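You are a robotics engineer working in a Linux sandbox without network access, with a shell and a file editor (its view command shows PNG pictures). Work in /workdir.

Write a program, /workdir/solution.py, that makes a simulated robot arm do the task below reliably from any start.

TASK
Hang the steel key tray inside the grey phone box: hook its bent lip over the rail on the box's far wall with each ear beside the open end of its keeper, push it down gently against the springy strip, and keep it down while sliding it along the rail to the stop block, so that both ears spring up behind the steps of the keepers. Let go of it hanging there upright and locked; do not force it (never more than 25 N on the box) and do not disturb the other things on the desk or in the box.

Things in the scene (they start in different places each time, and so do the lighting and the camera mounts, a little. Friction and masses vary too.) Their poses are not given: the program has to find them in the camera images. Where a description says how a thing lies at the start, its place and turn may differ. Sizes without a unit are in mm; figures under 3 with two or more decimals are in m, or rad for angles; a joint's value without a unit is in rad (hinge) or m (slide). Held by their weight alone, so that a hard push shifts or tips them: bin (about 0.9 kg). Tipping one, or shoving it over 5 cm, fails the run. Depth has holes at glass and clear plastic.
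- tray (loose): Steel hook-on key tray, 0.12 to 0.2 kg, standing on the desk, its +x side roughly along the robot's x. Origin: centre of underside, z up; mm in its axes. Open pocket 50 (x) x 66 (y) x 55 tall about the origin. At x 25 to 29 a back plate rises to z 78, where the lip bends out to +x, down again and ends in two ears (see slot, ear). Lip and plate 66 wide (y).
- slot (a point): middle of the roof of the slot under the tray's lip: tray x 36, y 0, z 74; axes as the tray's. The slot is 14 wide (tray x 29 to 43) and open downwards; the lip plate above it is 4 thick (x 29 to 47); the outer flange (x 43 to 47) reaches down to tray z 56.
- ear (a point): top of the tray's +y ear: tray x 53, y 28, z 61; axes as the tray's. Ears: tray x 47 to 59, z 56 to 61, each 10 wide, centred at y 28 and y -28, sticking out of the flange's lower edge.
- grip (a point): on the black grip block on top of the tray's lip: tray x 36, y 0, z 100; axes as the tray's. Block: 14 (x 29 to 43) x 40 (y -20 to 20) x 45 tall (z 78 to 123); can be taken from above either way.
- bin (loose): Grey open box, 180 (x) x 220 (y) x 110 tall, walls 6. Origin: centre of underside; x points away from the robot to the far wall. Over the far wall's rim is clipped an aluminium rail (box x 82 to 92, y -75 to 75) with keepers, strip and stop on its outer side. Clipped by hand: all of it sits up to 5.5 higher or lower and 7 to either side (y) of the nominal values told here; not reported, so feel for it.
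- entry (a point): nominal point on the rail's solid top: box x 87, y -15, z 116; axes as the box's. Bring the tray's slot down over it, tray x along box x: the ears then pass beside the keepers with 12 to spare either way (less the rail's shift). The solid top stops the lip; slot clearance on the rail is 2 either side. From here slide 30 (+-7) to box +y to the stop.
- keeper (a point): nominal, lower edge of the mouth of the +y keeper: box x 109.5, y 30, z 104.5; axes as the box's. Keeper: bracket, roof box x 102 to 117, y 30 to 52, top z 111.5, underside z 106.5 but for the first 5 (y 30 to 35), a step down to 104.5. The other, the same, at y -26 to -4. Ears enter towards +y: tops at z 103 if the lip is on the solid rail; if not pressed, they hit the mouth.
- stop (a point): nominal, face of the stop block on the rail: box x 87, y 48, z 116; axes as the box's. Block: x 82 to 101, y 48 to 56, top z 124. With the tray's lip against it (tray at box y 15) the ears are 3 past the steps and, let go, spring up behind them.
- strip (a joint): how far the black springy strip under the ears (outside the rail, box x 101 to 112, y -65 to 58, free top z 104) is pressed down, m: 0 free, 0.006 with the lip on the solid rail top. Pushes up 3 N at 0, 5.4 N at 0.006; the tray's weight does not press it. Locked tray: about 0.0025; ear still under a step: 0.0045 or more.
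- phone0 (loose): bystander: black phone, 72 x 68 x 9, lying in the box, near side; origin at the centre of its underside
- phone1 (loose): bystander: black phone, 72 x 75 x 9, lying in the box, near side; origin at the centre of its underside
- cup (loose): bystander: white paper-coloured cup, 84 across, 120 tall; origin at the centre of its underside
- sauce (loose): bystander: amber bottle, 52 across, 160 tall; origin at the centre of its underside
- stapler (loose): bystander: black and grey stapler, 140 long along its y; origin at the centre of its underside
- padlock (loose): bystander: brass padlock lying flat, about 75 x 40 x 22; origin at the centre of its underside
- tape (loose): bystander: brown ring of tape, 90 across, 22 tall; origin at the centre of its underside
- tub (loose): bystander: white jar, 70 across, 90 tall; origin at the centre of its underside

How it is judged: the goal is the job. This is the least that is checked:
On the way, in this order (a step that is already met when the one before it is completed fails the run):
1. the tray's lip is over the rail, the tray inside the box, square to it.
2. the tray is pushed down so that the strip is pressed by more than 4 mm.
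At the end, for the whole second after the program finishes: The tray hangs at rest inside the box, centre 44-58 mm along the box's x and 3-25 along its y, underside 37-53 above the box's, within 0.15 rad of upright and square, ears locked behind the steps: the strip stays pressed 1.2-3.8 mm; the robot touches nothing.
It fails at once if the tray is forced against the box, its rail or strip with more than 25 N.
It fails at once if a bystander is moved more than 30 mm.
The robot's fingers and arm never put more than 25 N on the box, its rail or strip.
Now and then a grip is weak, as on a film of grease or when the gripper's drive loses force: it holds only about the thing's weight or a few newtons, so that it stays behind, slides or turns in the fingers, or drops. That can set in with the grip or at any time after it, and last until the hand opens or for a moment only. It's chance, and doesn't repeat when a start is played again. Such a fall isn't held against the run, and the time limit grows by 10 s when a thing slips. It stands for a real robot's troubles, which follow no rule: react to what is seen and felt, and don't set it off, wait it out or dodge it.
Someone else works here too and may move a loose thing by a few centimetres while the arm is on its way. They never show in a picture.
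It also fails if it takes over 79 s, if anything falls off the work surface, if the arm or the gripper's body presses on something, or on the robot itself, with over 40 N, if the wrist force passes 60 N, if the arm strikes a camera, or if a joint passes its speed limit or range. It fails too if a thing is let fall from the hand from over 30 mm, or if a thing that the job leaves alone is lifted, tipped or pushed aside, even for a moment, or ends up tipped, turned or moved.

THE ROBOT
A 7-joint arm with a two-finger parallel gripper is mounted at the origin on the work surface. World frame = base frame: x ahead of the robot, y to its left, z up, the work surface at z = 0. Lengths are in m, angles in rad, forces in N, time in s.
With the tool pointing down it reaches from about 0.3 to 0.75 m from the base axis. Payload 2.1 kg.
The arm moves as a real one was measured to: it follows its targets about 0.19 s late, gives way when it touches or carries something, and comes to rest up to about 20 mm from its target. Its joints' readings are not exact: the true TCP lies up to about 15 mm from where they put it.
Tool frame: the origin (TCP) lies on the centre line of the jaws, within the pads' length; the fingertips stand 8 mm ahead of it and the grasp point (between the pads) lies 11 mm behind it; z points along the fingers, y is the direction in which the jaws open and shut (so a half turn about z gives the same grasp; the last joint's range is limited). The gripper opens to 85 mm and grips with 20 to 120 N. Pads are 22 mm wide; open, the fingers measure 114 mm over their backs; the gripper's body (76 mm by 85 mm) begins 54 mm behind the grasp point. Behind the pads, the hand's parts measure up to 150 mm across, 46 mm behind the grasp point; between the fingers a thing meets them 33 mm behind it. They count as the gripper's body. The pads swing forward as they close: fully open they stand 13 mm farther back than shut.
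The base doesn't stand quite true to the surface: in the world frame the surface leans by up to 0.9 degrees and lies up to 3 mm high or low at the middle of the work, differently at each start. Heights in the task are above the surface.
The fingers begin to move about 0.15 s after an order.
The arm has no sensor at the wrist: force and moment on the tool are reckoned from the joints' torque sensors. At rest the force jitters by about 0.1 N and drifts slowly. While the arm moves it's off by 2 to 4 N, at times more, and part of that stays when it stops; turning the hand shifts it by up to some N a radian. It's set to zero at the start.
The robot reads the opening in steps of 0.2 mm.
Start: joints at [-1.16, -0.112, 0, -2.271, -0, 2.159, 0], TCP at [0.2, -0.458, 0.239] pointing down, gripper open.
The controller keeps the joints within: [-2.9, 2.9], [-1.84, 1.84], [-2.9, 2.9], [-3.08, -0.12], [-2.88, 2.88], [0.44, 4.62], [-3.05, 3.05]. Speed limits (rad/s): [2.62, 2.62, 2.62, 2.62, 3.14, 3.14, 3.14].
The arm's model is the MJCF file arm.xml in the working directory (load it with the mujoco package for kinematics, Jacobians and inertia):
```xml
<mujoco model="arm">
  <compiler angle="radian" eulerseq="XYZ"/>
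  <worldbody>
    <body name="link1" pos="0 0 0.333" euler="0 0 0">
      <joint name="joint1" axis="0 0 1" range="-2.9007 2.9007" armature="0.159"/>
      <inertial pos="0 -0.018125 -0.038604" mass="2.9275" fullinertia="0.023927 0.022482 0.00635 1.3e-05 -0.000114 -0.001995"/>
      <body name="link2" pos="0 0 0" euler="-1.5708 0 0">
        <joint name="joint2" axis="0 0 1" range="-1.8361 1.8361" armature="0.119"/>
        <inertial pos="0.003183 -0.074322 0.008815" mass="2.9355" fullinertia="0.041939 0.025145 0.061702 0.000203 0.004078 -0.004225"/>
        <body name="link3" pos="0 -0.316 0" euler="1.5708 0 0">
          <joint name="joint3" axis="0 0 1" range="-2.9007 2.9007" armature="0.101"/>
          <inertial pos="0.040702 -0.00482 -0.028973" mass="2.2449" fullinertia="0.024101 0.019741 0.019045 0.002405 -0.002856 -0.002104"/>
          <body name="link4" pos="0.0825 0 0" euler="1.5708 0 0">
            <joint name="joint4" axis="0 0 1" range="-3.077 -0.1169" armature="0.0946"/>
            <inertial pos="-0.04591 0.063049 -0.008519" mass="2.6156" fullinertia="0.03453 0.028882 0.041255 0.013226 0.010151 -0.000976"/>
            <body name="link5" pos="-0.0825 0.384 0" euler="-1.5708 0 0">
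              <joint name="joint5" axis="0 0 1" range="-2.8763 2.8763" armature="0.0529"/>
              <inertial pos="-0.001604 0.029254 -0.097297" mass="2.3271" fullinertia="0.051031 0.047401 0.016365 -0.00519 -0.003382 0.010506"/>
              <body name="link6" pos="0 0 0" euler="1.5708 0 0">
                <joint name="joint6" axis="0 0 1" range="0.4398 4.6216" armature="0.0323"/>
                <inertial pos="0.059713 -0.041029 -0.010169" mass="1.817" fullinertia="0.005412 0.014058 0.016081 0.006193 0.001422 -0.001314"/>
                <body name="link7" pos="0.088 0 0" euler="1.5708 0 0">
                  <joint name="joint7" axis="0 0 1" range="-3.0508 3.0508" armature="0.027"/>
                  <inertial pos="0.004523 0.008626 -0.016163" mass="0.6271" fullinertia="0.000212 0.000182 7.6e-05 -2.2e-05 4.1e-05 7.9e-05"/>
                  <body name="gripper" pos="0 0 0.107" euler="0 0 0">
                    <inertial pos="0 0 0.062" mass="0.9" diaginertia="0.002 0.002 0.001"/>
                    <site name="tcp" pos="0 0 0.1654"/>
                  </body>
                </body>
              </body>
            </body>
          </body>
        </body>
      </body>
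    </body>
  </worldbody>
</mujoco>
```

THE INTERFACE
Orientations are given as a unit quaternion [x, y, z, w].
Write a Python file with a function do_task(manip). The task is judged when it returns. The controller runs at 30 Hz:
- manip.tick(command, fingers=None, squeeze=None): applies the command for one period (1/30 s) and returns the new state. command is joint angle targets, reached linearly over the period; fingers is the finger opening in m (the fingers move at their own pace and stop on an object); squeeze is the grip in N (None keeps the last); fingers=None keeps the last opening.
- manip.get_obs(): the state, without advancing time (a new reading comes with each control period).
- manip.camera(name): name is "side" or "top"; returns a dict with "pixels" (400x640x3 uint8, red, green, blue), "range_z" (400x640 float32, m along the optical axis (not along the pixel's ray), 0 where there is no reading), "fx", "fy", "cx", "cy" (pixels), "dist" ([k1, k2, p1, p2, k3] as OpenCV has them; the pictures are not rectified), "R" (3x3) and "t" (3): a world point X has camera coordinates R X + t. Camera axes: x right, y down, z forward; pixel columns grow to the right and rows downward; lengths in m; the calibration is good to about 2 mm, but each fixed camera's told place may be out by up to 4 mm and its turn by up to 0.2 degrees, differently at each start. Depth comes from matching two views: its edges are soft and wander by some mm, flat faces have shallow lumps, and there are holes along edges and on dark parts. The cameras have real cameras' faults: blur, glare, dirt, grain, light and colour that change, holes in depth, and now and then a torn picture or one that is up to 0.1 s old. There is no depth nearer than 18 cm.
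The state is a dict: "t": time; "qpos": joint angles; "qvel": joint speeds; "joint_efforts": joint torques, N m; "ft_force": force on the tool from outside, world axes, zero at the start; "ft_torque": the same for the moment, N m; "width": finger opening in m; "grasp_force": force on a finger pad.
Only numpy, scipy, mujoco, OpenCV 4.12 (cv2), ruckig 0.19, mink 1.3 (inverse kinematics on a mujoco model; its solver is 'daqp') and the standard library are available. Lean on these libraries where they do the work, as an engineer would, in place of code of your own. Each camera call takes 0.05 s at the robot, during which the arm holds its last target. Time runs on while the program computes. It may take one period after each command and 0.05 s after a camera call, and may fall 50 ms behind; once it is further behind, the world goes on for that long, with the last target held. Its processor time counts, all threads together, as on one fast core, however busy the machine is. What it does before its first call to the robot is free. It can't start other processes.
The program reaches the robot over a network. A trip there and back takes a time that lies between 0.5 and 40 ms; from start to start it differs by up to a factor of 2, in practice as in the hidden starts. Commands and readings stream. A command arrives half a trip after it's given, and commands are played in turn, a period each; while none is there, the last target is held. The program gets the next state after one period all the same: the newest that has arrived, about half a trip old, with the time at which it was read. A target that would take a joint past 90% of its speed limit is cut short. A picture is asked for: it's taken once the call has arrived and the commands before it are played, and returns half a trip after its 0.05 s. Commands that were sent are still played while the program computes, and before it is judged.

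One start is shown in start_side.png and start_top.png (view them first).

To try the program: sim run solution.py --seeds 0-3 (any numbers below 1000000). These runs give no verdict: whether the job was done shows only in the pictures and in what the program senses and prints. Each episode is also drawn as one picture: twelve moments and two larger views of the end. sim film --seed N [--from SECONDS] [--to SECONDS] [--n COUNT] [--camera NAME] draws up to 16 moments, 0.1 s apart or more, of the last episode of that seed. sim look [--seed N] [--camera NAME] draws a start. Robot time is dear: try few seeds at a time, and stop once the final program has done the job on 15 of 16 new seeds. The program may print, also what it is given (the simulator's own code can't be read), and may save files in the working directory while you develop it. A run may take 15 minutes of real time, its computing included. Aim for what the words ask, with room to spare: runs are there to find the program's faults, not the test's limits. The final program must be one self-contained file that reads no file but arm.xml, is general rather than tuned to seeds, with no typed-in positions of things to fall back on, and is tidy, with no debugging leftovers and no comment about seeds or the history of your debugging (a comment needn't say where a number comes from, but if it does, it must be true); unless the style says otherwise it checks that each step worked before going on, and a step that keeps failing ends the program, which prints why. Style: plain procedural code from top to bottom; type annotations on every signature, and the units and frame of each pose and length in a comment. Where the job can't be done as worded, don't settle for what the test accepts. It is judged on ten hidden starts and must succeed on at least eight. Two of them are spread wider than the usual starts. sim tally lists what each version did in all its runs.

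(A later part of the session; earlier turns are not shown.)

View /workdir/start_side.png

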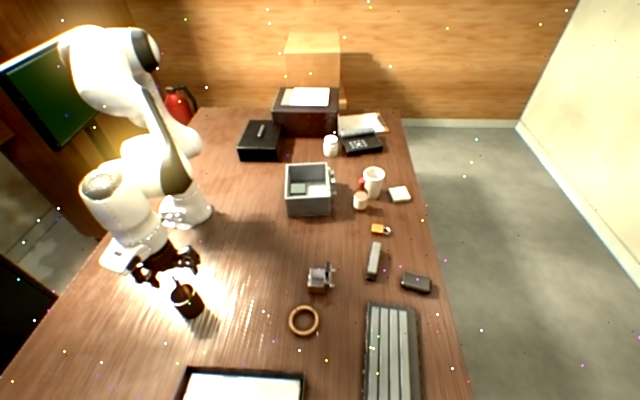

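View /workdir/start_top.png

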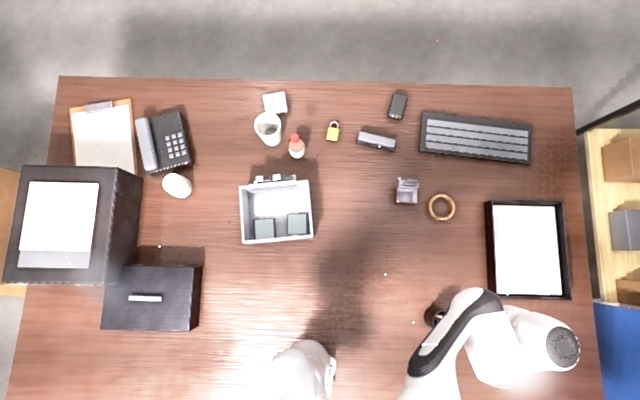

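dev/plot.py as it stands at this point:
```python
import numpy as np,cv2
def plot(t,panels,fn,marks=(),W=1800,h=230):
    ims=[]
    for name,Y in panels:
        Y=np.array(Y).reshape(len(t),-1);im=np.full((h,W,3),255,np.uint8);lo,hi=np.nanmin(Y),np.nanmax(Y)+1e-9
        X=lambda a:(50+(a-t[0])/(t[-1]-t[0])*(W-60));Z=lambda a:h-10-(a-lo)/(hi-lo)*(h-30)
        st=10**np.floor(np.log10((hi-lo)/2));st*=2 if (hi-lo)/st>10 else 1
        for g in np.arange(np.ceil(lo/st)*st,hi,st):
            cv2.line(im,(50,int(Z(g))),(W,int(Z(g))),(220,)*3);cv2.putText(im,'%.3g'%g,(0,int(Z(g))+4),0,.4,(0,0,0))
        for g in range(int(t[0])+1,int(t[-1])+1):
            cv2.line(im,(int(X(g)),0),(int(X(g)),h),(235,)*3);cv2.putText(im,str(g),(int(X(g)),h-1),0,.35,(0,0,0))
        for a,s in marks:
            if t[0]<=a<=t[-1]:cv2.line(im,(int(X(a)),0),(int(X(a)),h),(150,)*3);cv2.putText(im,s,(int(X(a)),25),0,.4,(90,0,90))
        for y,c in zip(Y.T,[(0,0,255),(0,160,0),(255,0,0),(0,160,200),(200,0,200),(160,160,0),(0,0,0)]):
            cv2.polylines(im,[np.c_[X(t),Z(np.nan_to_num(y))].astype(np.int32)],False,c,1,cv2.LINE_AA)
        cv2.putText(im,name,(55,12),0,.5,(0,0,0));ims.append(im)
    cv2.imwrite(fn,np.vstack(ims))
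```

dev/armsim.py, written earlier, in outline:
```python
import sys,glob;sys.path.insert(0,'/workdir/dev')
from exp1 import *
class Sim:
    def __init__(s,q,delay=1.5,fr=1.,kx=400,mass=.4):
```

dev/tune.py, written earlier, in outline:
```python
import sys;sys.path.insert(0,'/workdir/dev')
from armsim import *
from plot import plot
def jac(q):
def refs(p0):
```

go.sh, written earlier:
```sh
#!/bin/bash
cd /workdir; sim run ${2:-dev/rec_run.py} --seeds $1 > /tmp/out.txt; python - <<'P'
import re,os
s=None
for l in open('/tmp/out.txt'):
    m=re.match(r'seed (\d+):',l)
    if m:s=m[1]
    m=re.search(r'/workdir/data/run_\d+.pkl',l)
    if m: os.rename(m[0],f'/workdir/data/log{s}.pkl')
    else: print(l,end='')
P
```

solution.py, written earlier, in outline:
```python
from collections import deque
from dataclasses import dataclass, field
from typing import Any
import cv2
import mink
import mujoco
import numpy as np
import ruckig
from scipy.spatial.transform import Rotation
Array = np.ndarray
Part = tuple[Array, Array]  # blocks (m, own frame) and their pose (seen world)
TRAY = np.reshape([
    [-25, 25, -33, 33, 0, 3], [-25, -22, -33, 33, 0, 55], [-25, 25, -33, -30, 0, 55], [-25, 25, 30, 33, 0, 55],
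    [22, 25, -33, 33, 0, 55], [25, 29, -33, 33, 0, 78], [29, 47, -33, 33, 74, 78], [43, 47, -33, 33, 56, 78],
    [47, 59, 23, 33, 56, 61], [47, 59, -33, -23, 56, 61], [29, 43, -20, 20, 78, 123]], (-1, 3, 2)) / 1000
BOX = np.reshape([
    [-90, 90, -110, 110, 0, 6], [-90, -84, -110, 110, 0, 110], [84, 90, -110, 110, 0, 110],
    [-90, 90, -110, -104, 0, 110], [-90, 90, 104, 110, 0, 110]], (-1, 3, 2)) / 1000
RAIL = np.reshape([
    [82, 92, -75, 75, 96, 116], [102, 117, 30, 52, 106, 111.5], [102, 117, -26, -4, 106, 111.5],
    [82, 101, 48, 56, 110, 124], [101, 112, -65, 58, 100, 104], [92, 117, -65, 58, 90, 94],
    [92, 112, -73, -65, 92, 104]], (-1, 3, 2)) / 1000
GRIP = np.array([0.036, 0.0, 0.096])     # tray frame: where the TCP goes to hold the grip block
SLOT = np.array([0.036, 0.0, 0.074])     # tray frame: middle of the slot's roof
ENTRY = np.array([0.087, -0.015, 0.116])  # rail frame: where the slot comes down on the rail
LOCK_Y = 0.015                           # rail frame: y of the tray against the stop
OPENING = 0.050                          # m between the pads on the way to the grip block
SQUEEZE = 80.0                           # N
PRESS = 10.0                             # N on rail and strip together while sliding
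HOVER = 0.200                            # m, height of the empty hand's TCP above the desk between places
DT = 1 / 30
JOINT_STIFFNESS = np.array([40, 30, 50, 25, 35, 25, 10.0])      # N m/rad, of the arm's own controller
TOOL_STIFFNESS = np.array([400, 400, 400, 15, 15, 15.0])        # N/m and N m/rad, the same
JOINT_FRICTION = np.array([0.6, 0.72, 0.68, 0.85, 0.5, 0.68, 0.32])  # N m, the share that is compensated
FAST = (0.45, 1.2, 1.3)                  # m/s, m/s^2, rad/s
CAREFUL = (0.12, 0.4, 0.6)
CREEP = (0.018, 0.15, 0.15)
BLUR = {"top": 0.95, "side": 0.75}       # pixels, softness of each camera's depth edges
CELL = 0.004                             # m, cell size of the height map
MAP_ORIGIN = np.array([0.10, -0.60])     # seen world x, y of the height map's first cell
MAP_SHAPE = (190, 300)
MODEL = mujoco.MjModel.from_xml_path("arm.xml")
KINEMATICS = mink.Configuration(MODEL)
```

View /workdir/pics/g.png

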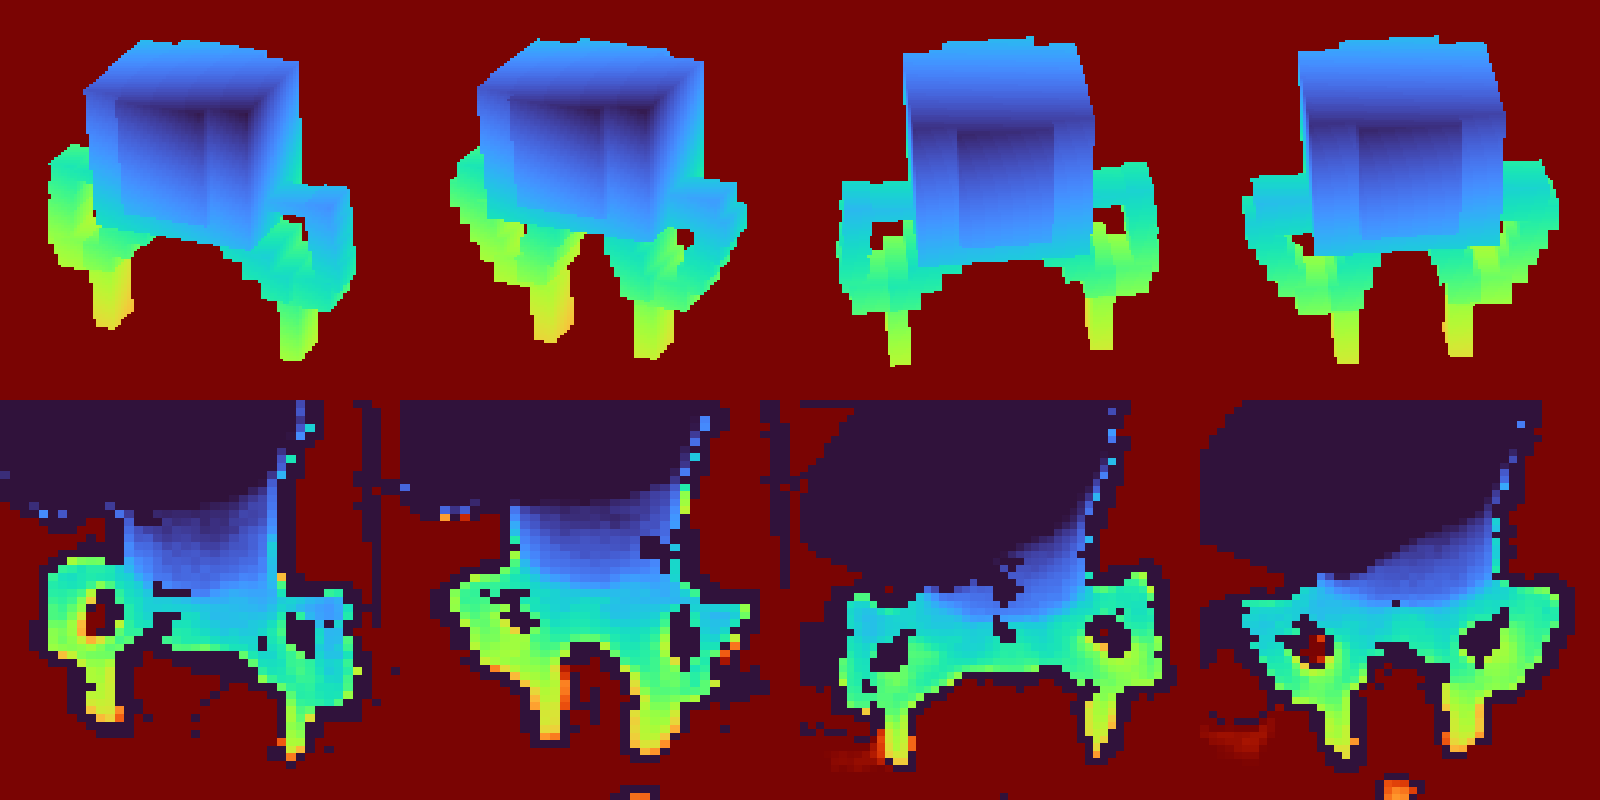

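```bash
cd /workdir; cat > dev/pl.py <<'E'
import sys,pickle;sys.path[:0]=['.','dev']
from solution import *
from plot import plot
log,_=pickle.load(open(f'data/log{sys.argv[1]}.pkl','rb'));a,b=map(float,sys.argv[2:4]);log=[l for l in log if a<=l['t']<=b]
t=np.array([l['t'] for l in log]);A=lambda k:np.array([l[k] for l in log]);T=np.array([forward(l['qpos']) for l in log]);R=A('ref')
y=T[len(T)//2,:3,1];y=y*np.sign(y[0]);B=np.array([y,np.cross([0,0,1],y),[0,0,1]])
c=T[len(T)//2,:3,3];P=(T[:,:3,3]-c)@B.T*1e3;Q=(R[:,:3,3]-c)@B.T*1e3
tg=lambda l:[x for x in l['tag'] if x[0] not in('tick','regulate','move','carry_to','wait')][0]
marks=[(t[i],'%s%d'%(tg(log[i])[0][:5],tg(log[i])[1])) for i in range(1,len(t)) if tg(log[i])!=tg(log[i-1])]
rot=np.array([Rotation.from_matrix(x[:3,:3]@T[len(T)//2,:3,:3].T).as_rotvec() for x in T])@B.T*1e3
L=float(sys.argv[4]) if len(sys.argv)>4 else 40
plot(t,[('pos',np.clip(P,-L,L)),('pos-ref',np.clip(P[2:].tolist()+P[-2:].tolist()-Q,-8,8)),('rot mrad',np.clip(rot,-50,50)),('F',A('ft_force')@B.T),('push',A('push')@B.T),('M',A('ft_torque')@B.T),('w',np.c_[A('width')*1e3,A('grasp_force')])],'pics/p0.png',marks,h=200)
E
dev/go.sh 0-2
```

```text
seed 0: ran (27.9 s, 0.78 s of it while the program computed)
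  peaks (forces smoothed over 0.04 s; joint_speed as a share of its limit): {'wrist_N': 10.24, 'joint_speed': 0.54}
  printed:
    box: match 0.92 0.95 yaw -0.292 -0.301
    rail [[-0.0, 5.7, 2.4], [-0.0, 6.5, 4.4]]
    tray: match 0.99
    hand: match 0.59 error [-5.1  7.2 -0.5]; tray match 0.99 change [-0.7  0.9] -0.022
    width 0.013049999999999999 78.09462904930115
    held: match 0.96 0.98 shift [-0.5 -3.7  0.3] turn [-0.002  0.039  0.003]
    track box: match 0.97 change [ 0.1 -0.3] yaw -0.002
    held: match 0.98 0.98 shift [-1.1  0.  -0.4] turn [-0.014  0.017  0.002]
    track box: match 0.97 change [-0.1  0.2] yaw -0.003
    16.5917 descend [ 0.87082854  1.08500577 28.39832009]
    19.425 seated [1.46162671 0.20955959 1.65317901] [-0.91226874  0.20457042  7.91998657]
    22.2917 slid [ 2.35425353 44.45338734  1.84010304] [-2.85702922 -5.43122606  9.3958154 ]
    23.7917 eased [ 4.65569148 42.23743528  5.2801454 ] [-0.51480545  0.47469467 -1.18444243]
    track box: match 0.86 change [ 3.8 10.1] yaw 0.041
    final 0.9934426229508196 [53.26043898 20.71942491 48.86542216] [-0.00359898 -0.02163552 -0.01676969] [ 87.64836017  14.2677044  120.22773288]
seed 1: ran (29.01 s, 0.8 s of it while the program computed)
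  peaks (forces smoothed over 0.04 s; joint_speed as a share of its limit): {'wrist_N': 11.17, 'joint_speed': 0.51}
  printed:
    box: match 0.97 0.96 yaw 0.272 0.264
    rail [[-0.0, 1.3, -1.3], [-0.0, 0.7, -3.7]]
    tray: match 0.97
    hand: match 0.59 error [-6.1  2.  -4.2]; tray match 0.97 change [-0.2  0.4] -0.031
    width 0.012825 80.27343034744263
    held: match 0.89 0.93 shift [ 6.1  4.2 -3. ] turn [0.019 0.001 0.052]
    track box: match 0.96 change [-0.1  0.3] yaw -0.001
    held: match 0.87 0.90 shift [-0.9 -1.3  3.4] turn [ 0.041 -0.006  0.054]
    track box: match 0.95 change [0.1 0.3] yaw -0.001
    17.6917 descend [ 1.09402975 -0.69409436 28.21500999]
    20.525 seated [ 1.50343372 -0.56460804  3.69115116] [ 0.04802793 -0.5744795   7.54624516]
    23.3917 slid [ 5.25565429 44.32204457  3.36458946] [ 1.66430637 -6.20551704  9.36002755]
    24.8917 eased [ 5.33142834 41.28585054  6.80543847] [-0.46528138  0.41600454  0.79229204]
    track box: match 0.87 change [ 3.5 10.5] yaw 0.048
    final 0.9538784067085954 [51.84317172 13.19809827 42.66460636] [ 0.0019821  -0.01518283 -0.00226468] [ 86.71527919  11.97403056 119.67611694]
seed 2: ran (29.27 s, 0.85 s of it while the program computed)
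  peaks (forces smoothed over 0.04 s; joint_speed as a share of its limit): {'wrist_N': 10.8, 'joint_speed': 0.71}; upsets: ['tray was moved 19 mm at 2.4 s']
  printed:
    box: match 0.97 0.96 yaw -0.259 -0.241
    rail [[-0.0, 0.8, 1.6], [0.0, 0.5, 4.6]]
    tray: match 0.97
    hand: match 0.46 error [ 2.5 12.7 -2.2]; tray match 0.97 change [19.1  5. ] -0.011
    hand: match 0.45 error [ 3.1 13.4 -3.8]; tray match 0.98 change [0.3 0.4] -0.004
    width 0.013049999999999999 77.85323739051819
    held: match 0.90 0.90 shift [-7.1 -2.1  0.9] turn [ 0.024 -0.007  0.023]
    track box: match 0.98 change [ 0.  -0.3] yaw 0.014
    held: match 0.93 0.94 shift [ 0.3 -2.2  1.5] turn [-0.036  0.001  0.009]
    track box: match 0.97 change [ 0.3 -0.2] yaw 0.004
    18.525 descend [ 0.88916643  1.20854357 28.06341432]
    21.4583 seated [1.32219212 0.40761422 3.27212189] [-0.55504073 -0.24247001  7.68443918]
    23.6583 slid [ 2.9953489  30.22052552  3.49536378] [-2.44025469 -6.83870466 10.51448411]
    25.1583 eased [ 3.80770919 29.36500234  7.41589049] [ 0.96016195  1.20911613 -2.93000132]
    track box: match 0.87 change [0.4 0.9] yaw 0.003
    final 0.9859649122807017 [52.52974613 14.81733543 49.04535853] [-0.02933391  0.00515176 -0.01516316] [ 88.92274571  15.76771566 119.71487168]
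seed 0 drawn, picture: /workdir/pics/film_11_0.png
seed 1 drawn, picture: /workdir/pics/film_11_1.png
seed 2 drawn, picture: /workdir/pics/film_11_2.png
3 run
```

```bash
cd /workdir; python dev/pl.py 0 15 28; cp pics/p0.png pics/p1.png; python dev/pl.py 2 0 29
```

View /workdir/pics/p1.png

View /workdir/pics/p0.png

View /workdir/pics/film_11_2.png

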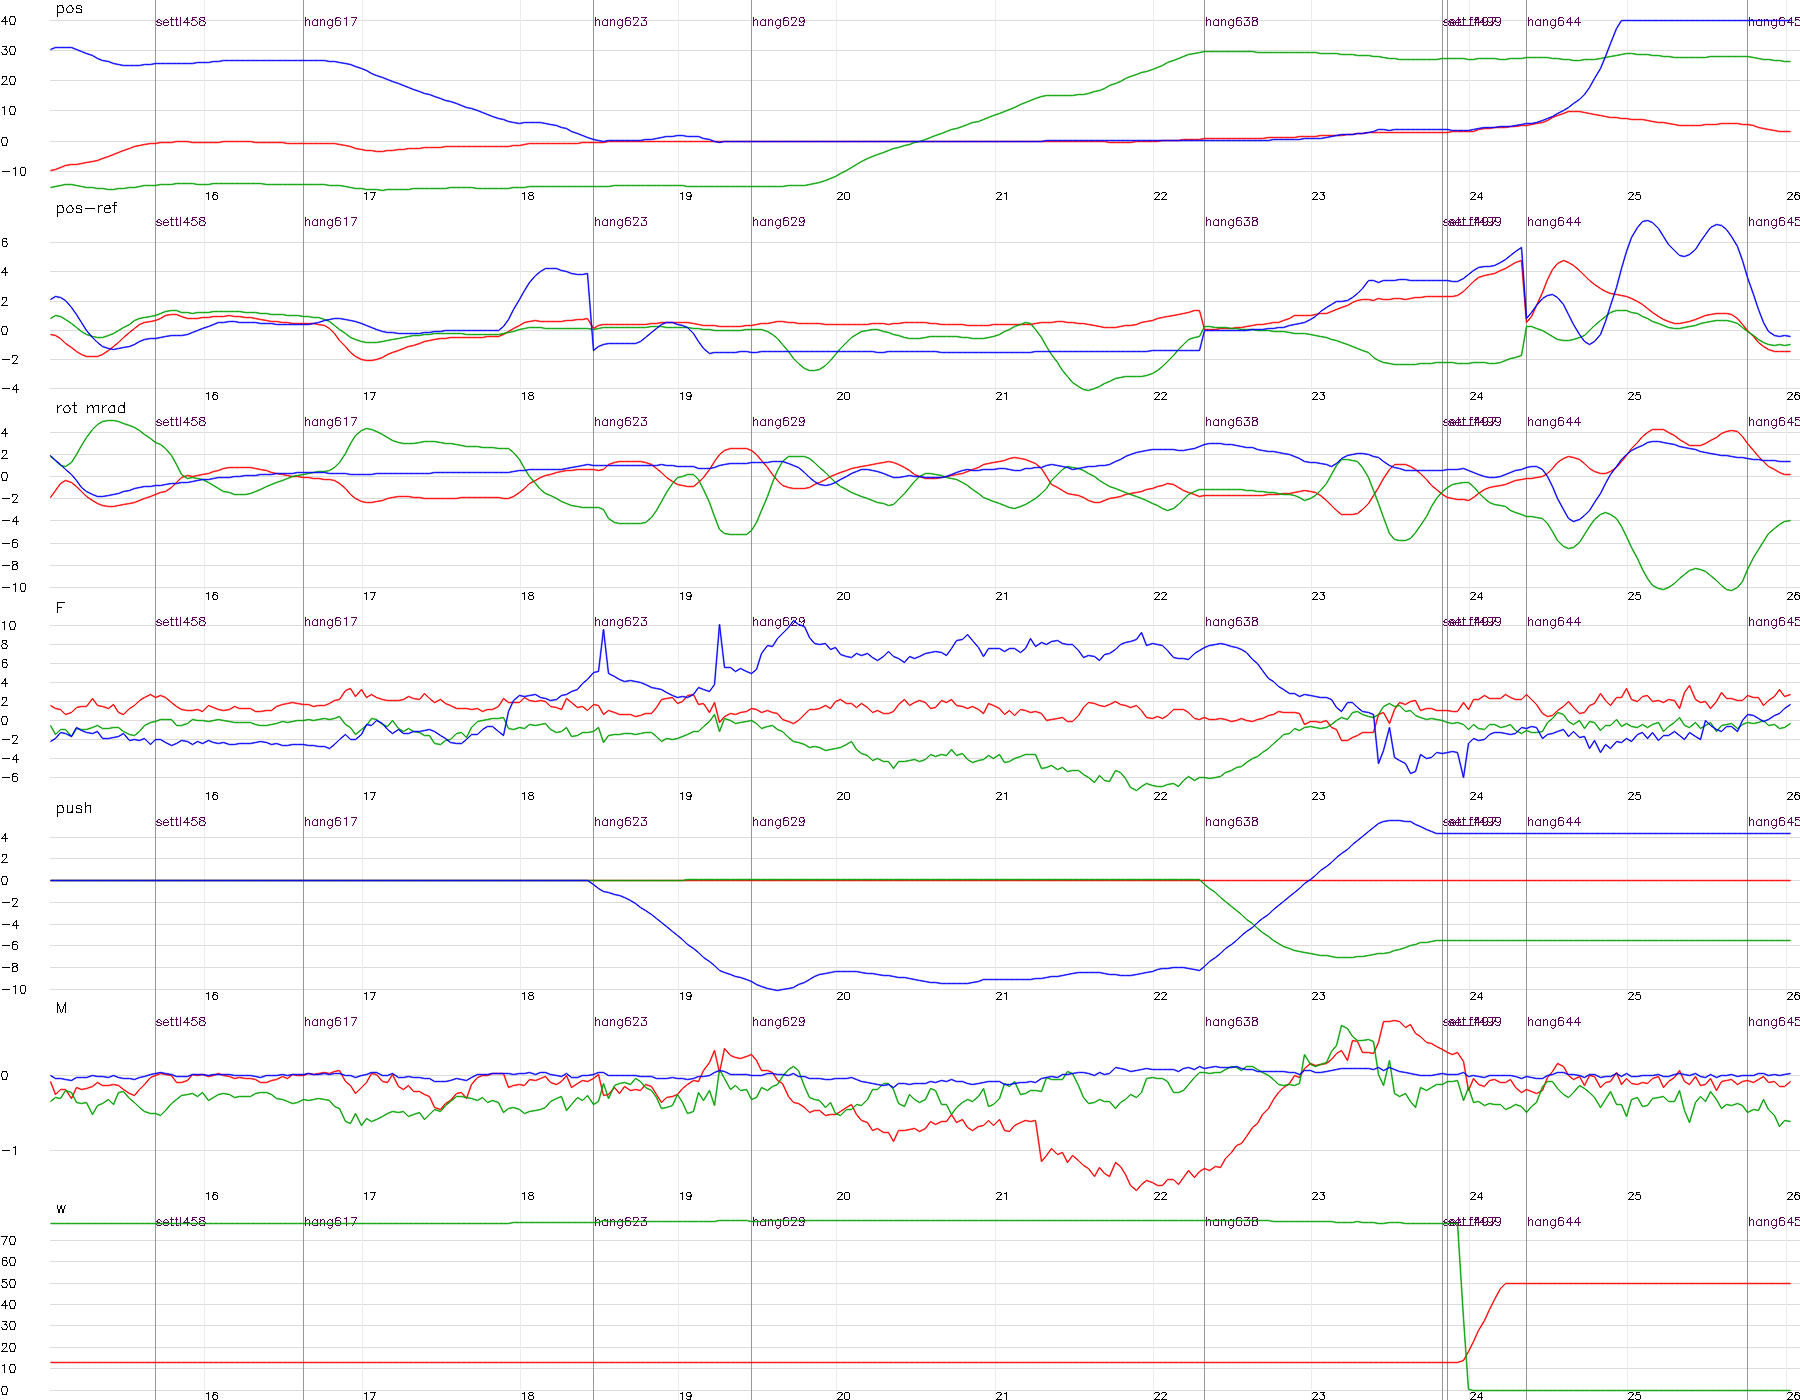

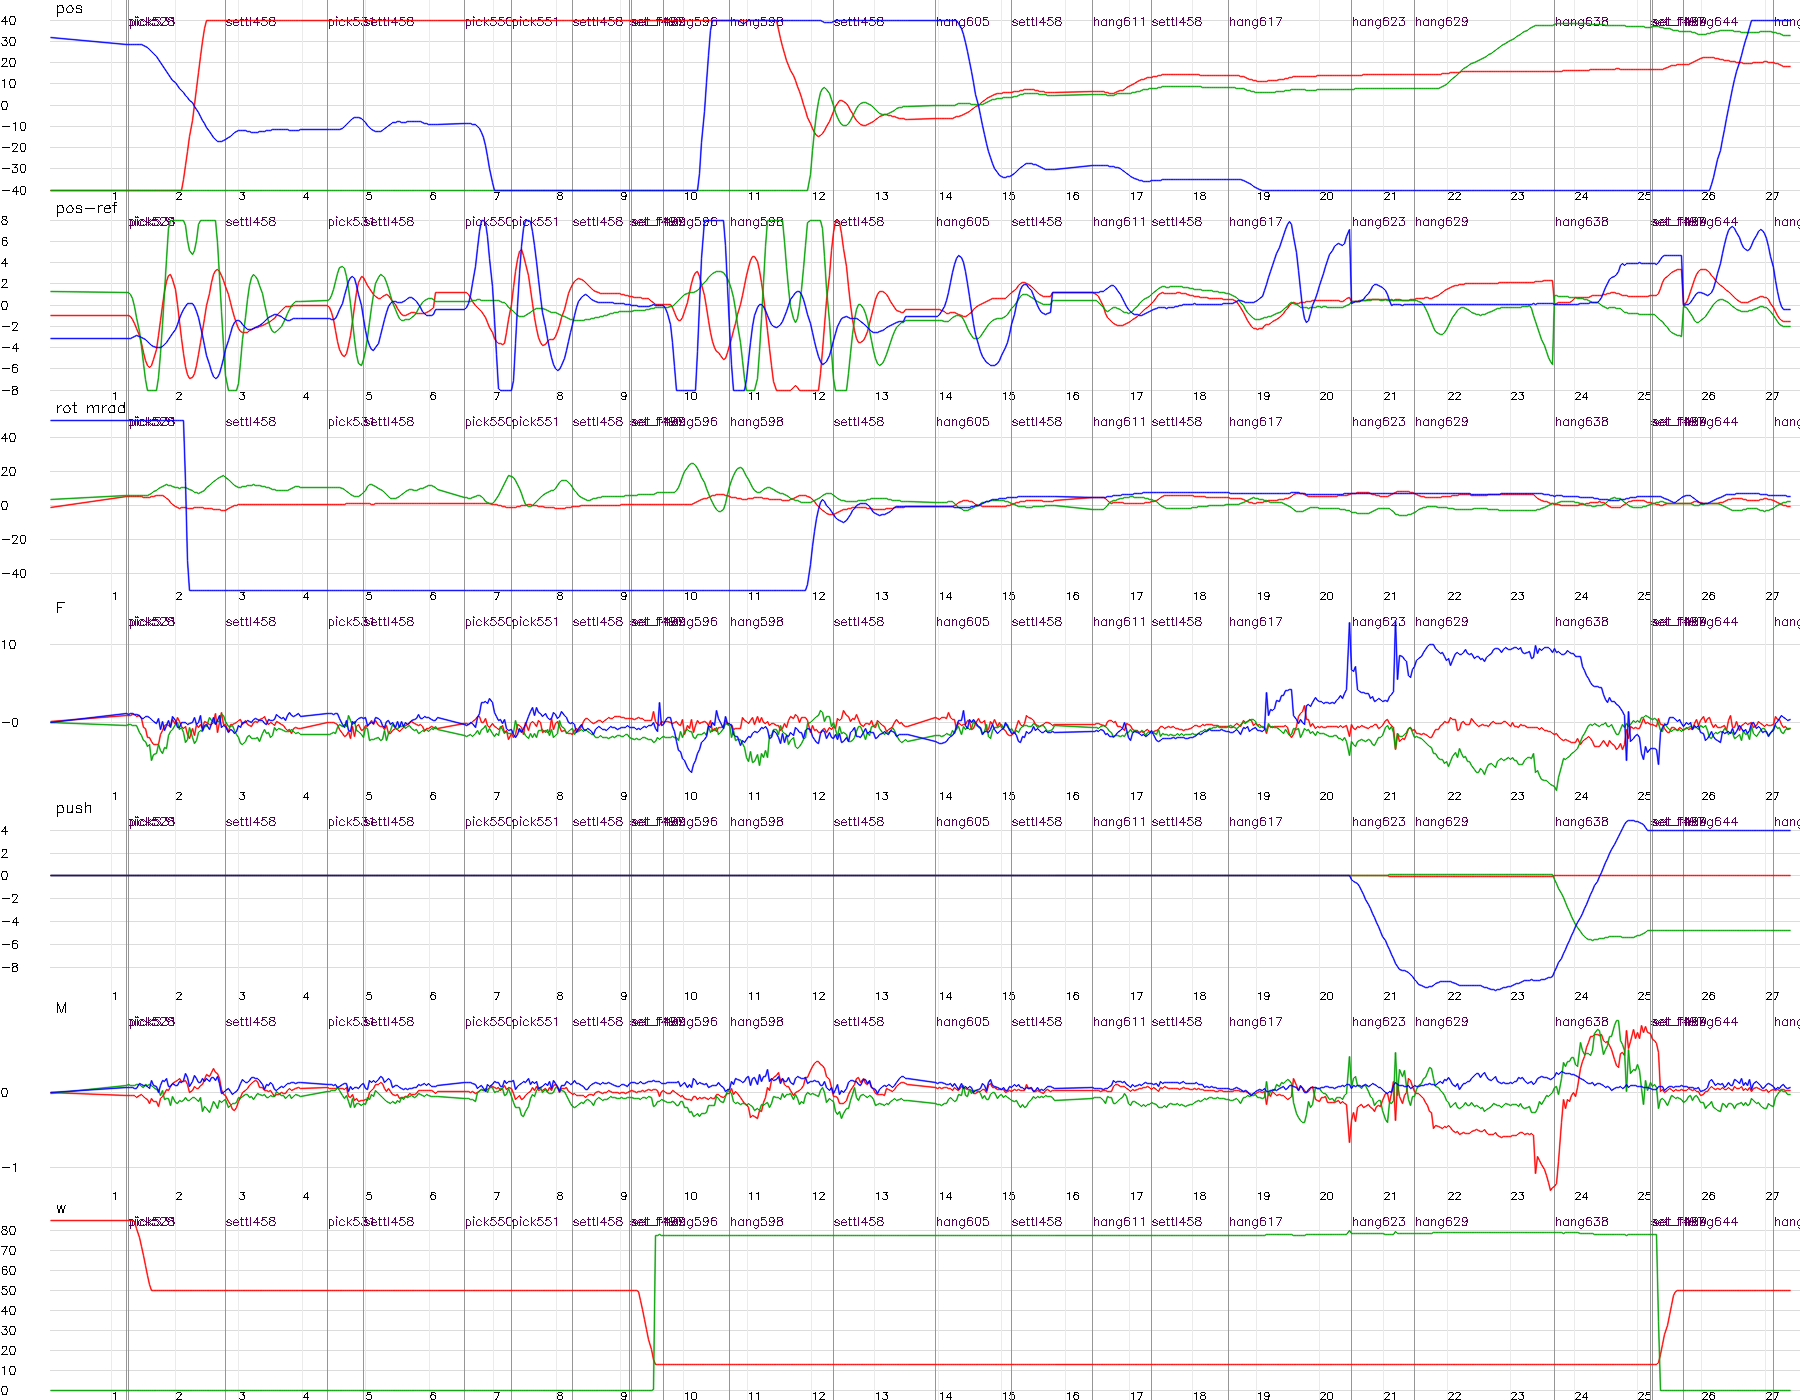

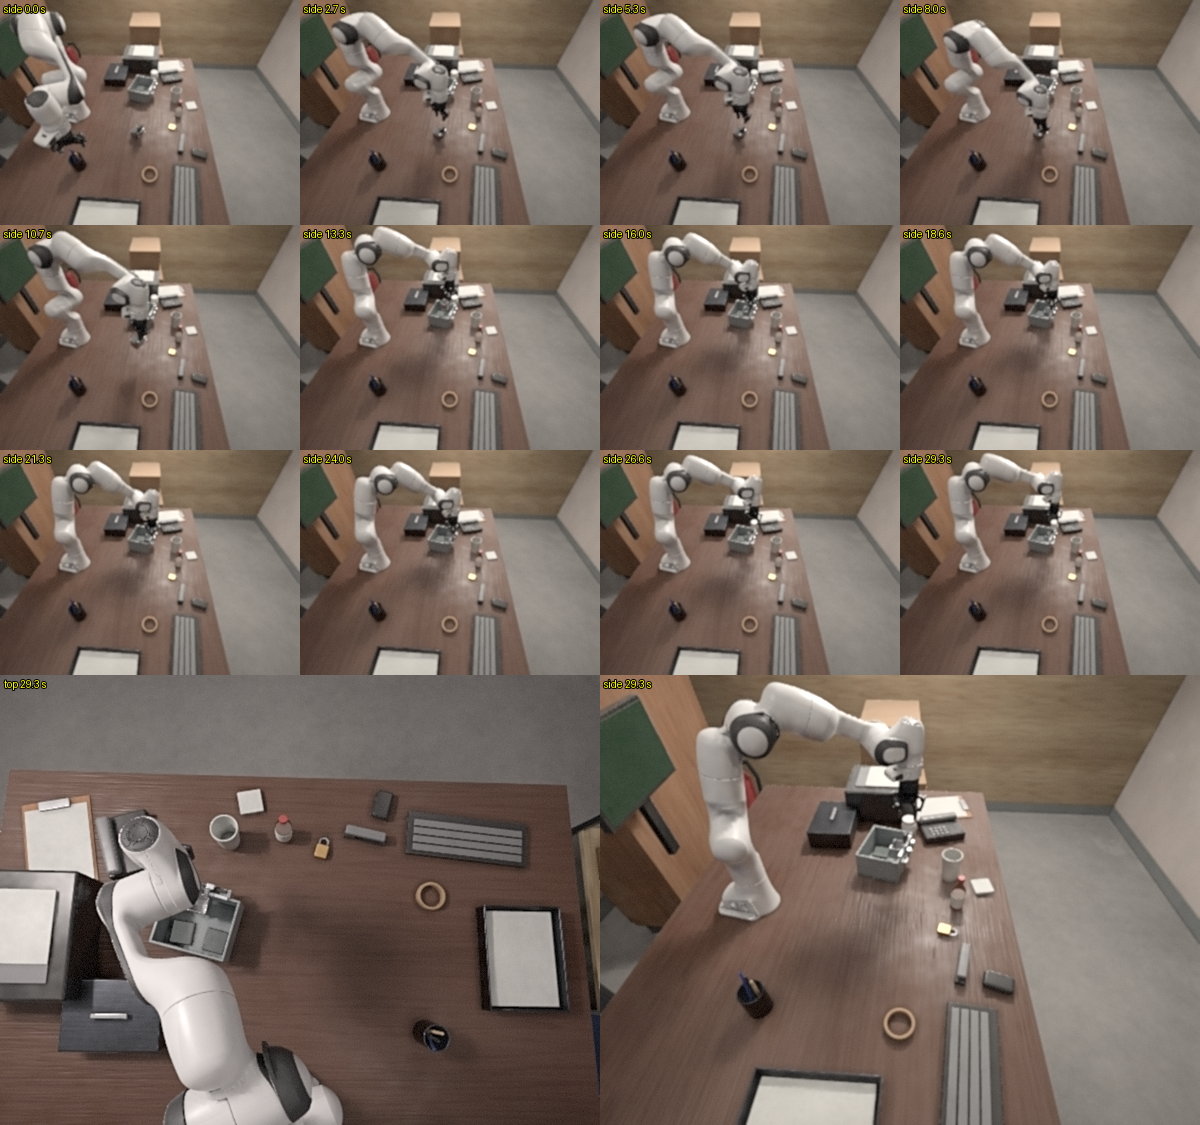

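```bash
cd /workdir; cat > dev/id2.py <<'E'
import sys,glob,pickle;sys.path[:0]=['.','dev']
from solution import *
from scipy.signal import savgol_filter as sg
np.set_printoptions(precision=3,suppress=True,linewidth=150)
m=MODEL;dat=mujoco.MjData(m)
for fn in sorted(glob.glob('data/log*'))+sorted(glob.glob('data/r1_*')):
    log,_=pickle.load(open(fn,'rb'))
    if 'r1' in fn: log=[dict(l,h=l['tag'] in('lift','put'),bad=l['tag']in('press','close','lift','put')) for l in log]
    else: log=[dict(l,h=l['width']<.02,bad=l['t']>16.3) for l in log]
    A=lambda k:np.array([l[k] for l in log]);t=A('t');q=A('qpos');c=A('cmd');v=A('qvel');a=sg(v,5,2,1,1/30,axis=0);v=sg(v,3,2,axis=0)
    gap=np.convolve(np.r_[0,np.diff(t)>.06],np.ones(9),'same')>0
    Js=[];tau=[];G=[]
    for i in range(len(t)):
        dat.qpos[:]=q[i];dat.qvel[:]=v[i];mujoco.mj_forward(m,dat);J=np.zeros((6,7));mujoco.mj_jacSite(m,dat,J[:3],J[3:],0);Js.append(J)
        M=np.zeros(7);mujoco.mj_mulM(m,dat,M,a[i]);b=dat.qfrc_bias.copy();dat.qvel[:]=0;mujoco.mj_forward(m,dat);tau.append(M+b-dat.qfrc_bias);G.append(dat.qfrc_bias.copy())
    J=np.array(Js);tau=np.array(tau);G=np.array(G);best=[]
    for lag in np.arange(1,3.6,.25):
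      for kx in (300,400,500):
        e=np.array([np.interp(np.arange(len(t))-lag,np.arange(len(t)),c[:,j]) for j in range(7)]).T-q
        K=np.einsum('nki,k,nkj->nij',J,np.array([kx]*3+[15]*3),J)+np.diag(JOINT_STIFFNESS);u=np.einsum('nij,nj->ni',K,e)-tau
        Dx=np.einsum('nki,k,nkj,nj->ni',J,np.array([37]*3+[2]*3),J,v);out=[]
        for j in (0,1,3,5,6):
            k=(abs(v[:,j])>.015)&~gap&~A('bad');X=np.c_[np.sign(v[:,j]),v[:,j],np.ones(len(t)),J[:,2,j],J[:,2,j]*A('h')][k]
            if j in(0,6):X[:,3:]=0
            y=(u-Dx)[k,j];s=np.linalg.lstsq(X,y,rcond=None)[0];out.append([*s,(X@s-y).std()])
        best.append((np.array(out)[:,-1].sum(),lag,kx,np.array(out).T))
    b=min(best,key=lambda x:x[0]);print(fn,b[:3]);print(b[3])
E
python dev/id2.py
cat > dev/res.py <<'E'
import sys,pickle;sys.path[:0]=['.','dev']
from solution import *
import solution as S
rows=[]
for seed in sys.argv[1:]:
    log,shots=pickle.load(open(f'data/log{seed}.pkl','rb'));it=iter(shots)
    S.read_depth=lambda m,n,c:(lambda s:(s['pic'],s['depth']))(next(it))
    sc=Scene(open_camera(0,'side'),open_camera(0,'top'));find_box(sc);tray=find_tray(sc);grasp=choose_grasp(tray,sc);held=np.linalg.inv(grasp);cam=sc.side;row=[]
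    def show(part,others):
        a=window(cam,(part[0]+[-.01,.01],part[1]));r=cv2.resize(cam.rays[a],None,fx=3,fy=3);z=backdrop(cam,r,others+[part]);z=cv2.resize(cv2.GaussianBlur(z,(0,0),2.25),cam.depth[a].shape[::-1],interpolation=3);z0=project(cam,part[1][:3,3])[2]
        def col(x):
            im=cv2.applyColorMap(np.clip(np.nan_to_num(x)*255,0,255).astype(np.uint8),cv2.COLORMAP_TURBO);im[np.isnan(x)]=255;return cv2.resize(im,(300,300),interpolation=0)
        row.extend([col((cam.depth[a]-z0+.12)/.25),col((z-cam.depth[a])/.05+.5)])
    for s in it:
        if s['name']!='side':continue
        cam.depth=s['depth'];arm=Arm(0,s['obs'],0,0);w=s['obs']['width']
        if w>.03 and len(row)==0:
            sh,g=hand_part(arm,sc);f=sh[sh[:,2,1]>-.08];g=search(cam,(f,g),[],[.025]*3,[pose()]);h,mt=fit(cam,(f,g),[box_part(sc)],[.01]*3+[0]*3);sc.arm_error=h[:3,3]-tcp(arm)[:3,3];show((sh,h),[box_part(sc)])
        elif w<.03 and len(row)<6:
            held=measure_held(arm,sc,held);h=hand_part(arm,sc);show((TRAY,h[1]@held),[box_part(sc),h])
    rows.append(np.hstack(row))
cv2.imwrite('pics/g.png',np.vstack(rows))
E
python dev/res.py 0 1 2
```

View /workdir/pics/g.png

```text
data/log0.pkl (np.float64(1.5903686749023274), np.float64(2.5), 400)
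[[ 0.515  0.708  0.728  0.69   0.362]
 [ 4.484  5.85   6.1    2.803  1.154]
 [ 0.16  -1.216  2.119 -5.588  0.003]
 [ 0.     1.577 -0.289 73.334  0.   ]
 [ 0.     1.466  1.263  1.491  0.   ]
 [ 0.4    0.31   0.496  0.356  0.028]]
data/log1.pkl (np.float64(1.7566968615860539), np.float64(2.5), 400)
[[  0.581   0.811   0.665   0.643   0.358]
 [  4.675   5.382   6.525   2.531   1.155]
 [  0.071  -0.953   4.851 -14.409   0.011]
 [  0.      1.964  -6.768 180.5     0.   ]
 [  0.      1.488   1.381   0.105   0.   ]
 [  0.448   0.365   0.476   0.452   0.017]]
data/log2.pkl (np.float64(1.7834563160035237), np.float64(2.5), 400)
[[ 0.597  0.741  0.653  0.642  0.356]
 [ 3.771  5.902  6.626  2.875  1.303]
 [ 0.173 -1.091  1.144 -2.714  0.001]
 [ 0.     1.941  2.028 40.572  0.   ]
 [ 0.     1.495  0.935  0.115  0.   ]
 [ 0.494  0.305  0.466  0.375  0.143]]
data/r1_317.pkl (np.float64(1.6158690882024649), np.float64(2.0), 300)
[[  0.563   0.613   0.621   0.87    0.31 ]
 [  3.799   5.745   6.305   3.146   1.872]
 [  0.216  -0.046  10.215  -0.861  -0.036]
 [  0.      3.076 -19.137  16.187   0.   ]
 [  0.      0.      0.      0.      0.   ]
 [  0.241   0.397   0.446   0.126   0.406]]
data/r1_66.pkl (np.float64(0.8265606613330049), np.float64(1.5), 300)
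[[ 0.644  0.75   0.754  0.873  0.371]
 [ 5.289  5.145  6.683  3.232  1.581]
 [ 0.059  1.182  5.855  0.43   0.002]
 [ 0.     5.492 -9.533  1.597  0.   ]
 [ 0.     0.     0.     0.     0.   ]
 [ 0.07   0.172  0.425  0.116  0.045]]
box: match 0.92 0.95 yaw -0.292 -0.301
rail [[-0.0, 5.7, 2.4], [-0.0, 6.5, 4.4]]
tray: match 0.99
held: match 0.96 0.97 shift [-0.8 -2.8  1.5] turn [-0.01   0.037  0.007]
held: match 0.98 0.98 shift [-0.4 -0.1  0.1] turn [-0.015  0.017  0.002]
box: match 0.97 0.96 yaw 0.272 0.264
rail [[-0.0, 1.3, -1.3], [-0.0, 0.7, -3.7]]
tray: match 0.97
held: match 0.94 0.96 shift [ 4.2  2.5 -5.4] turn [0.018 0.004 0.045]
held: match 0.93 0.96 shift [-0.7  2.  -0.2] turn [ 0.034 -0.004  0.049]
box: match 0.97 0.96 yaw -0.259 -0.241
rail [[-0.0, 0.8, 1.6], [0.0, 0.5, 4.6]]
tray: match 0.97
held: match 0.92 0.92 shift [-7.1 -1.4 -1. ] turn [ 0.023 -0.002  0.025]
held: match 0.94 0.95 shift [ 0.1 -2.5  0.1] turn [-0.041  0.017  0.006]
```

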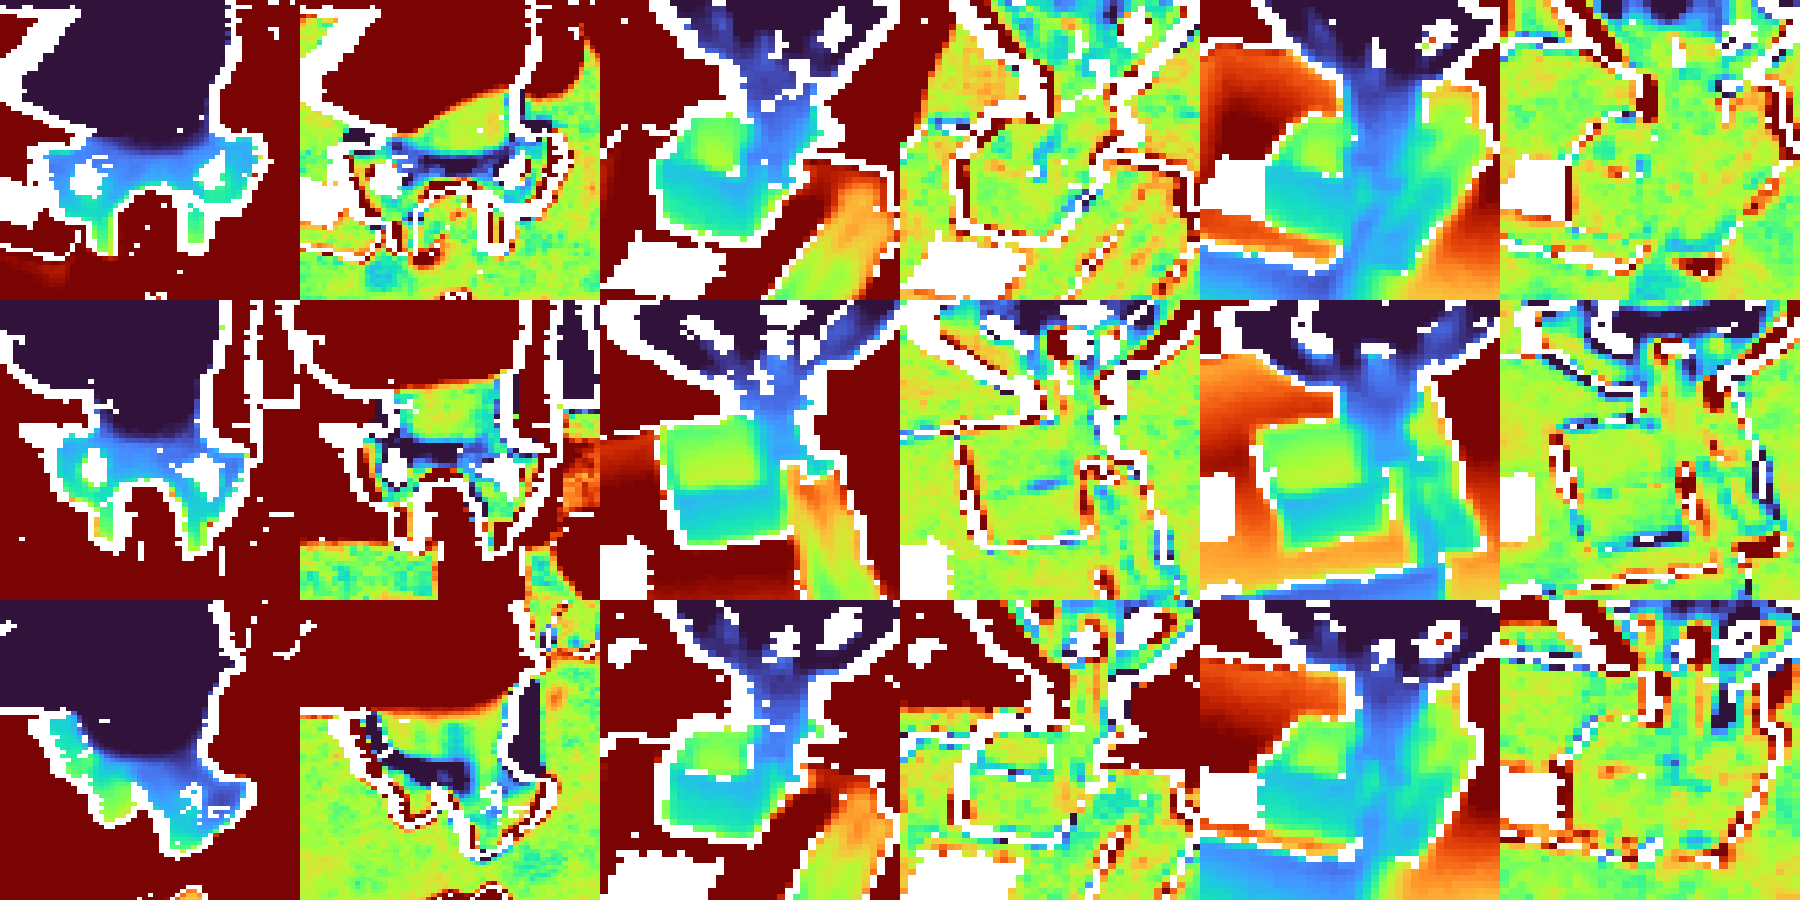

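```bash
cd /workdir; cat > dev/tune2.py <<'E'
import sys;sys.path[:0]=['/workdir','/workdir/dev']
from armsim import Sim,tool,ik,fk,jac if False else Sim
E
cat > dev/tune2.py <<'E'
import sys;sys.path[:0]=['/workdir','/workdir/dev']
import numpy as np,mujoco
from armsim import Sim,tool,fk
from tune import jac,KQ,KX,m,dat
import solution as S
from plot import plot
from multiprocessing import Pool
DQ=np.array([4.3,5.7,5,6.3,3,2.8,1.3]);DX=np.array([37]*3+[2]*3);FR=np.array([.6,.75,.6,.68,.6,.8,.36])
def refs(p0,yaw):
    q=S.inverse(tool(p0,yaw),np.array([0,0,0,-2.2,0,2.2,1.5]),20);R=[q];tag=[0];T=tool(p0,yaw);F=(.4,.8,1.2)
    for d,pace,w,g in [((0,0,0),F,1,0),((0,0,.16),F,0,0),((0.03,-.35*np.sign(p0[1]),0),F,.5,0),((0,0,0),F,.5,1),((.004,0,-.07),S.CAREFUL,.4,0),((0,0,0),F,.5,1),((.008,.002,-.002),S.CREEP,.4,0),((0,0,-.006),(.012,.1,.1),-1,2),((0,0,-.02),(.012,.1,.1),0,3),((0,0.03,0),S.CREEP,.3,2)]:
        G=S.pose(d)@T
        if w==-1:continue
        P=S.path(T,G,pace)+[G]*int(w*30)
        for X in P:R.append(S.inverse(X,R[-1],2));tag.append(g)
        T=G
    J=[jac(r) for r in R];M=[]
    for r in R:
        dat.qpos[:]=r;mujoco.mj_forward(m,dat);A=np.zeros((7,7))
        for i in range(7):mujoco.mj_mulM(m,dat,A[i],np.eye(7)[i])
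        M.append(A)
    return np.array(R),np.array(tag),J,M
CASES=[refs(np.array([.52,-.1,.1]),-1.5),refs(np.array([.45,.25,.1]),-1.2)]
def run(case,par,seed):
    R,tag,Js,Ms=CASES[case];rng=np.random.default_rng(seed);kp,ki,ff,w0,g,lag,kd,ka=par;dl=rng.uniform(1.7,2.7)
    s=Sim(R[0],delay=dl);s.m.dof_frictionloss[:]=FR*rng.uniform(.85,1.2,7);s.m.dof_damping[:]=DQ*rng.uniform(.85,1.15,7);o=s.tick(R[0]);I=np.zeros(7);f=np.zeros(7);out=[];lag=int(lag)
    for i in range(len(R)):
        if i==40:s.mass+=.15
        r=R[i];at=lambda k:R[max(i-k,0)];v=(r-at(1))*30;a=(r-2*at(1)+at(2))*900;e=at(lag)-o['qpos'];J=Js[i];K=np.diag(KQ)+J.T@(KX[:,None]*J);D=np.diag(DQ)+J.T@(DX[:,None]*J)
        I+=ki/30*K@np.clip(e,-.004,.004);f=np.clip(f+(v/30+g*e)/w0,-1,1)
        c=r+kp*e+kd*((at(lag)-at(lag+1))*30-o['qvel']+rng.normal(0,.003,7))+np.linalg.solve(K,I+ff*FR*f+D@(v+a/60)+ka*Ms[i]@a)
        o=s.tick(c);out.append((fk(o['qpos'])[:3,3]-fk(at(2))[:3,3])*1e3)
    return np.array(out),tag
def score(par):
    r=[]
    for sd in range(8):
        E,tag=run(sd%2,par,sd);r.append([abs(E[tag==1]).max(),abs(E[tag==3,:2]).max(),abs(E[tag==3,:2][20:]).max(),abs(E[tag==2]).max()])
    return np.r_[np.mean(r,0),np.max(r,0)].round(2)
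if __name__=='__main__':
    rng=np.random.default_rng(0);P=[(.6,2,.95,.0005,.1,3,0,0),(.6,2,.95,.0005,.1,3,0,1)]+[(rng.choice([.3,.6,1.]),rng.choice([1,2,3]),rng.choice([.8,.9,1]),rng.choice([.0002,.0005]),rng.choice([.03,.06,.1]),rng.choice([3,4]),rng.choice([0,.04,.08]),1) for i in range(70)]
    with Pool(4) as p:r=p.map(score,P)
    for i in [0,1]+list(np.argsort([x.sum() for x in r])[:10]):print(np.array(P[i]).tolist(),r[i])
E
time OMP_NUM_THREADS=1 python dev/tune2.py
```

```text
[0.6, 2.0, 0.95, 0.0005, 0.1, 3.0, 0.0, 0.0] [1.72 0.53 0.33 1.24 2.61 0.64 0.47 1.71]
[0.6, 2.0, 0.95, 0.0005, 0.1, 3.0, 0.0, 1.0] [0.86 0.39 0.25 0.65 1.21 0.63 0.4  0.92]
[0.6, 3.0, 1.0, 0.0002, 0.03, 3.0, 0.08, 1.0] [0.44 0.37 0.26 0.59 0.75 0.47 0.47 1.02]
[1.0, 2.0, 0.9, 0.0002, 0.06, 3.0, 0.08, 1.0] [0.61 0.25 0.19 0.59 1.14 0.44 0.44 0.9 ]
[1.0, 2.0, 1.0, 0.0005, 0.1, 3.0, 0.08, 1.0] [0.53 0.33 0.24 0.68 0.9  0.5  0.4  0.99]
[0.6, 2.0, 1.0, 0.0005, 0.06, 3.0, 0.04, 1.0] [0.73 0.35 0.16 0.72 0.99 0.48 0.32 0.98]
[1.0, 3.0, 1.0, 0.0002, 0.03, 4.0, 0.08, 1.0] [0.85 0.28 0.17 0.74 1.18 0.41 0.31 0.82]
[0.6, 1.0, 0.9, 0.0002, 0.03, 3.0, 0.08, 1.0] [0.96 0.26 0.2  0.58 1.33 0.45 0.45 0.89]
[0.6, 3.0, 0.9, 0.0005, 0.03, 3.0, 0.08, 1.0] [0.64 0.32 0.26 0.76 0.96 0.51 0.51 1.31]
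[0.6, 3.0, 0.9, 0.0005, 0.03, 3.0, 0.08, 1.0] [0.64 0.32 0.26 0.76 0.96 0.51 0.51 1.31]
[0.3, 1.0, 1.0, 0.0002, 0.03, 3.0, 0.04, 1.0] [1.01 0.3  0.2  0.52 1.76 0.39 0.39 0.7 ]
[0.6, 2.0, 0.95, 0.0005, 0.1, 3.0, 0.0, 1.0] [0.86 0.39 0.25 0.65 1.21 0.63 0.4  0.92]

real	0m29.266s
user	1m43.490s
sys	0m0.133s
```

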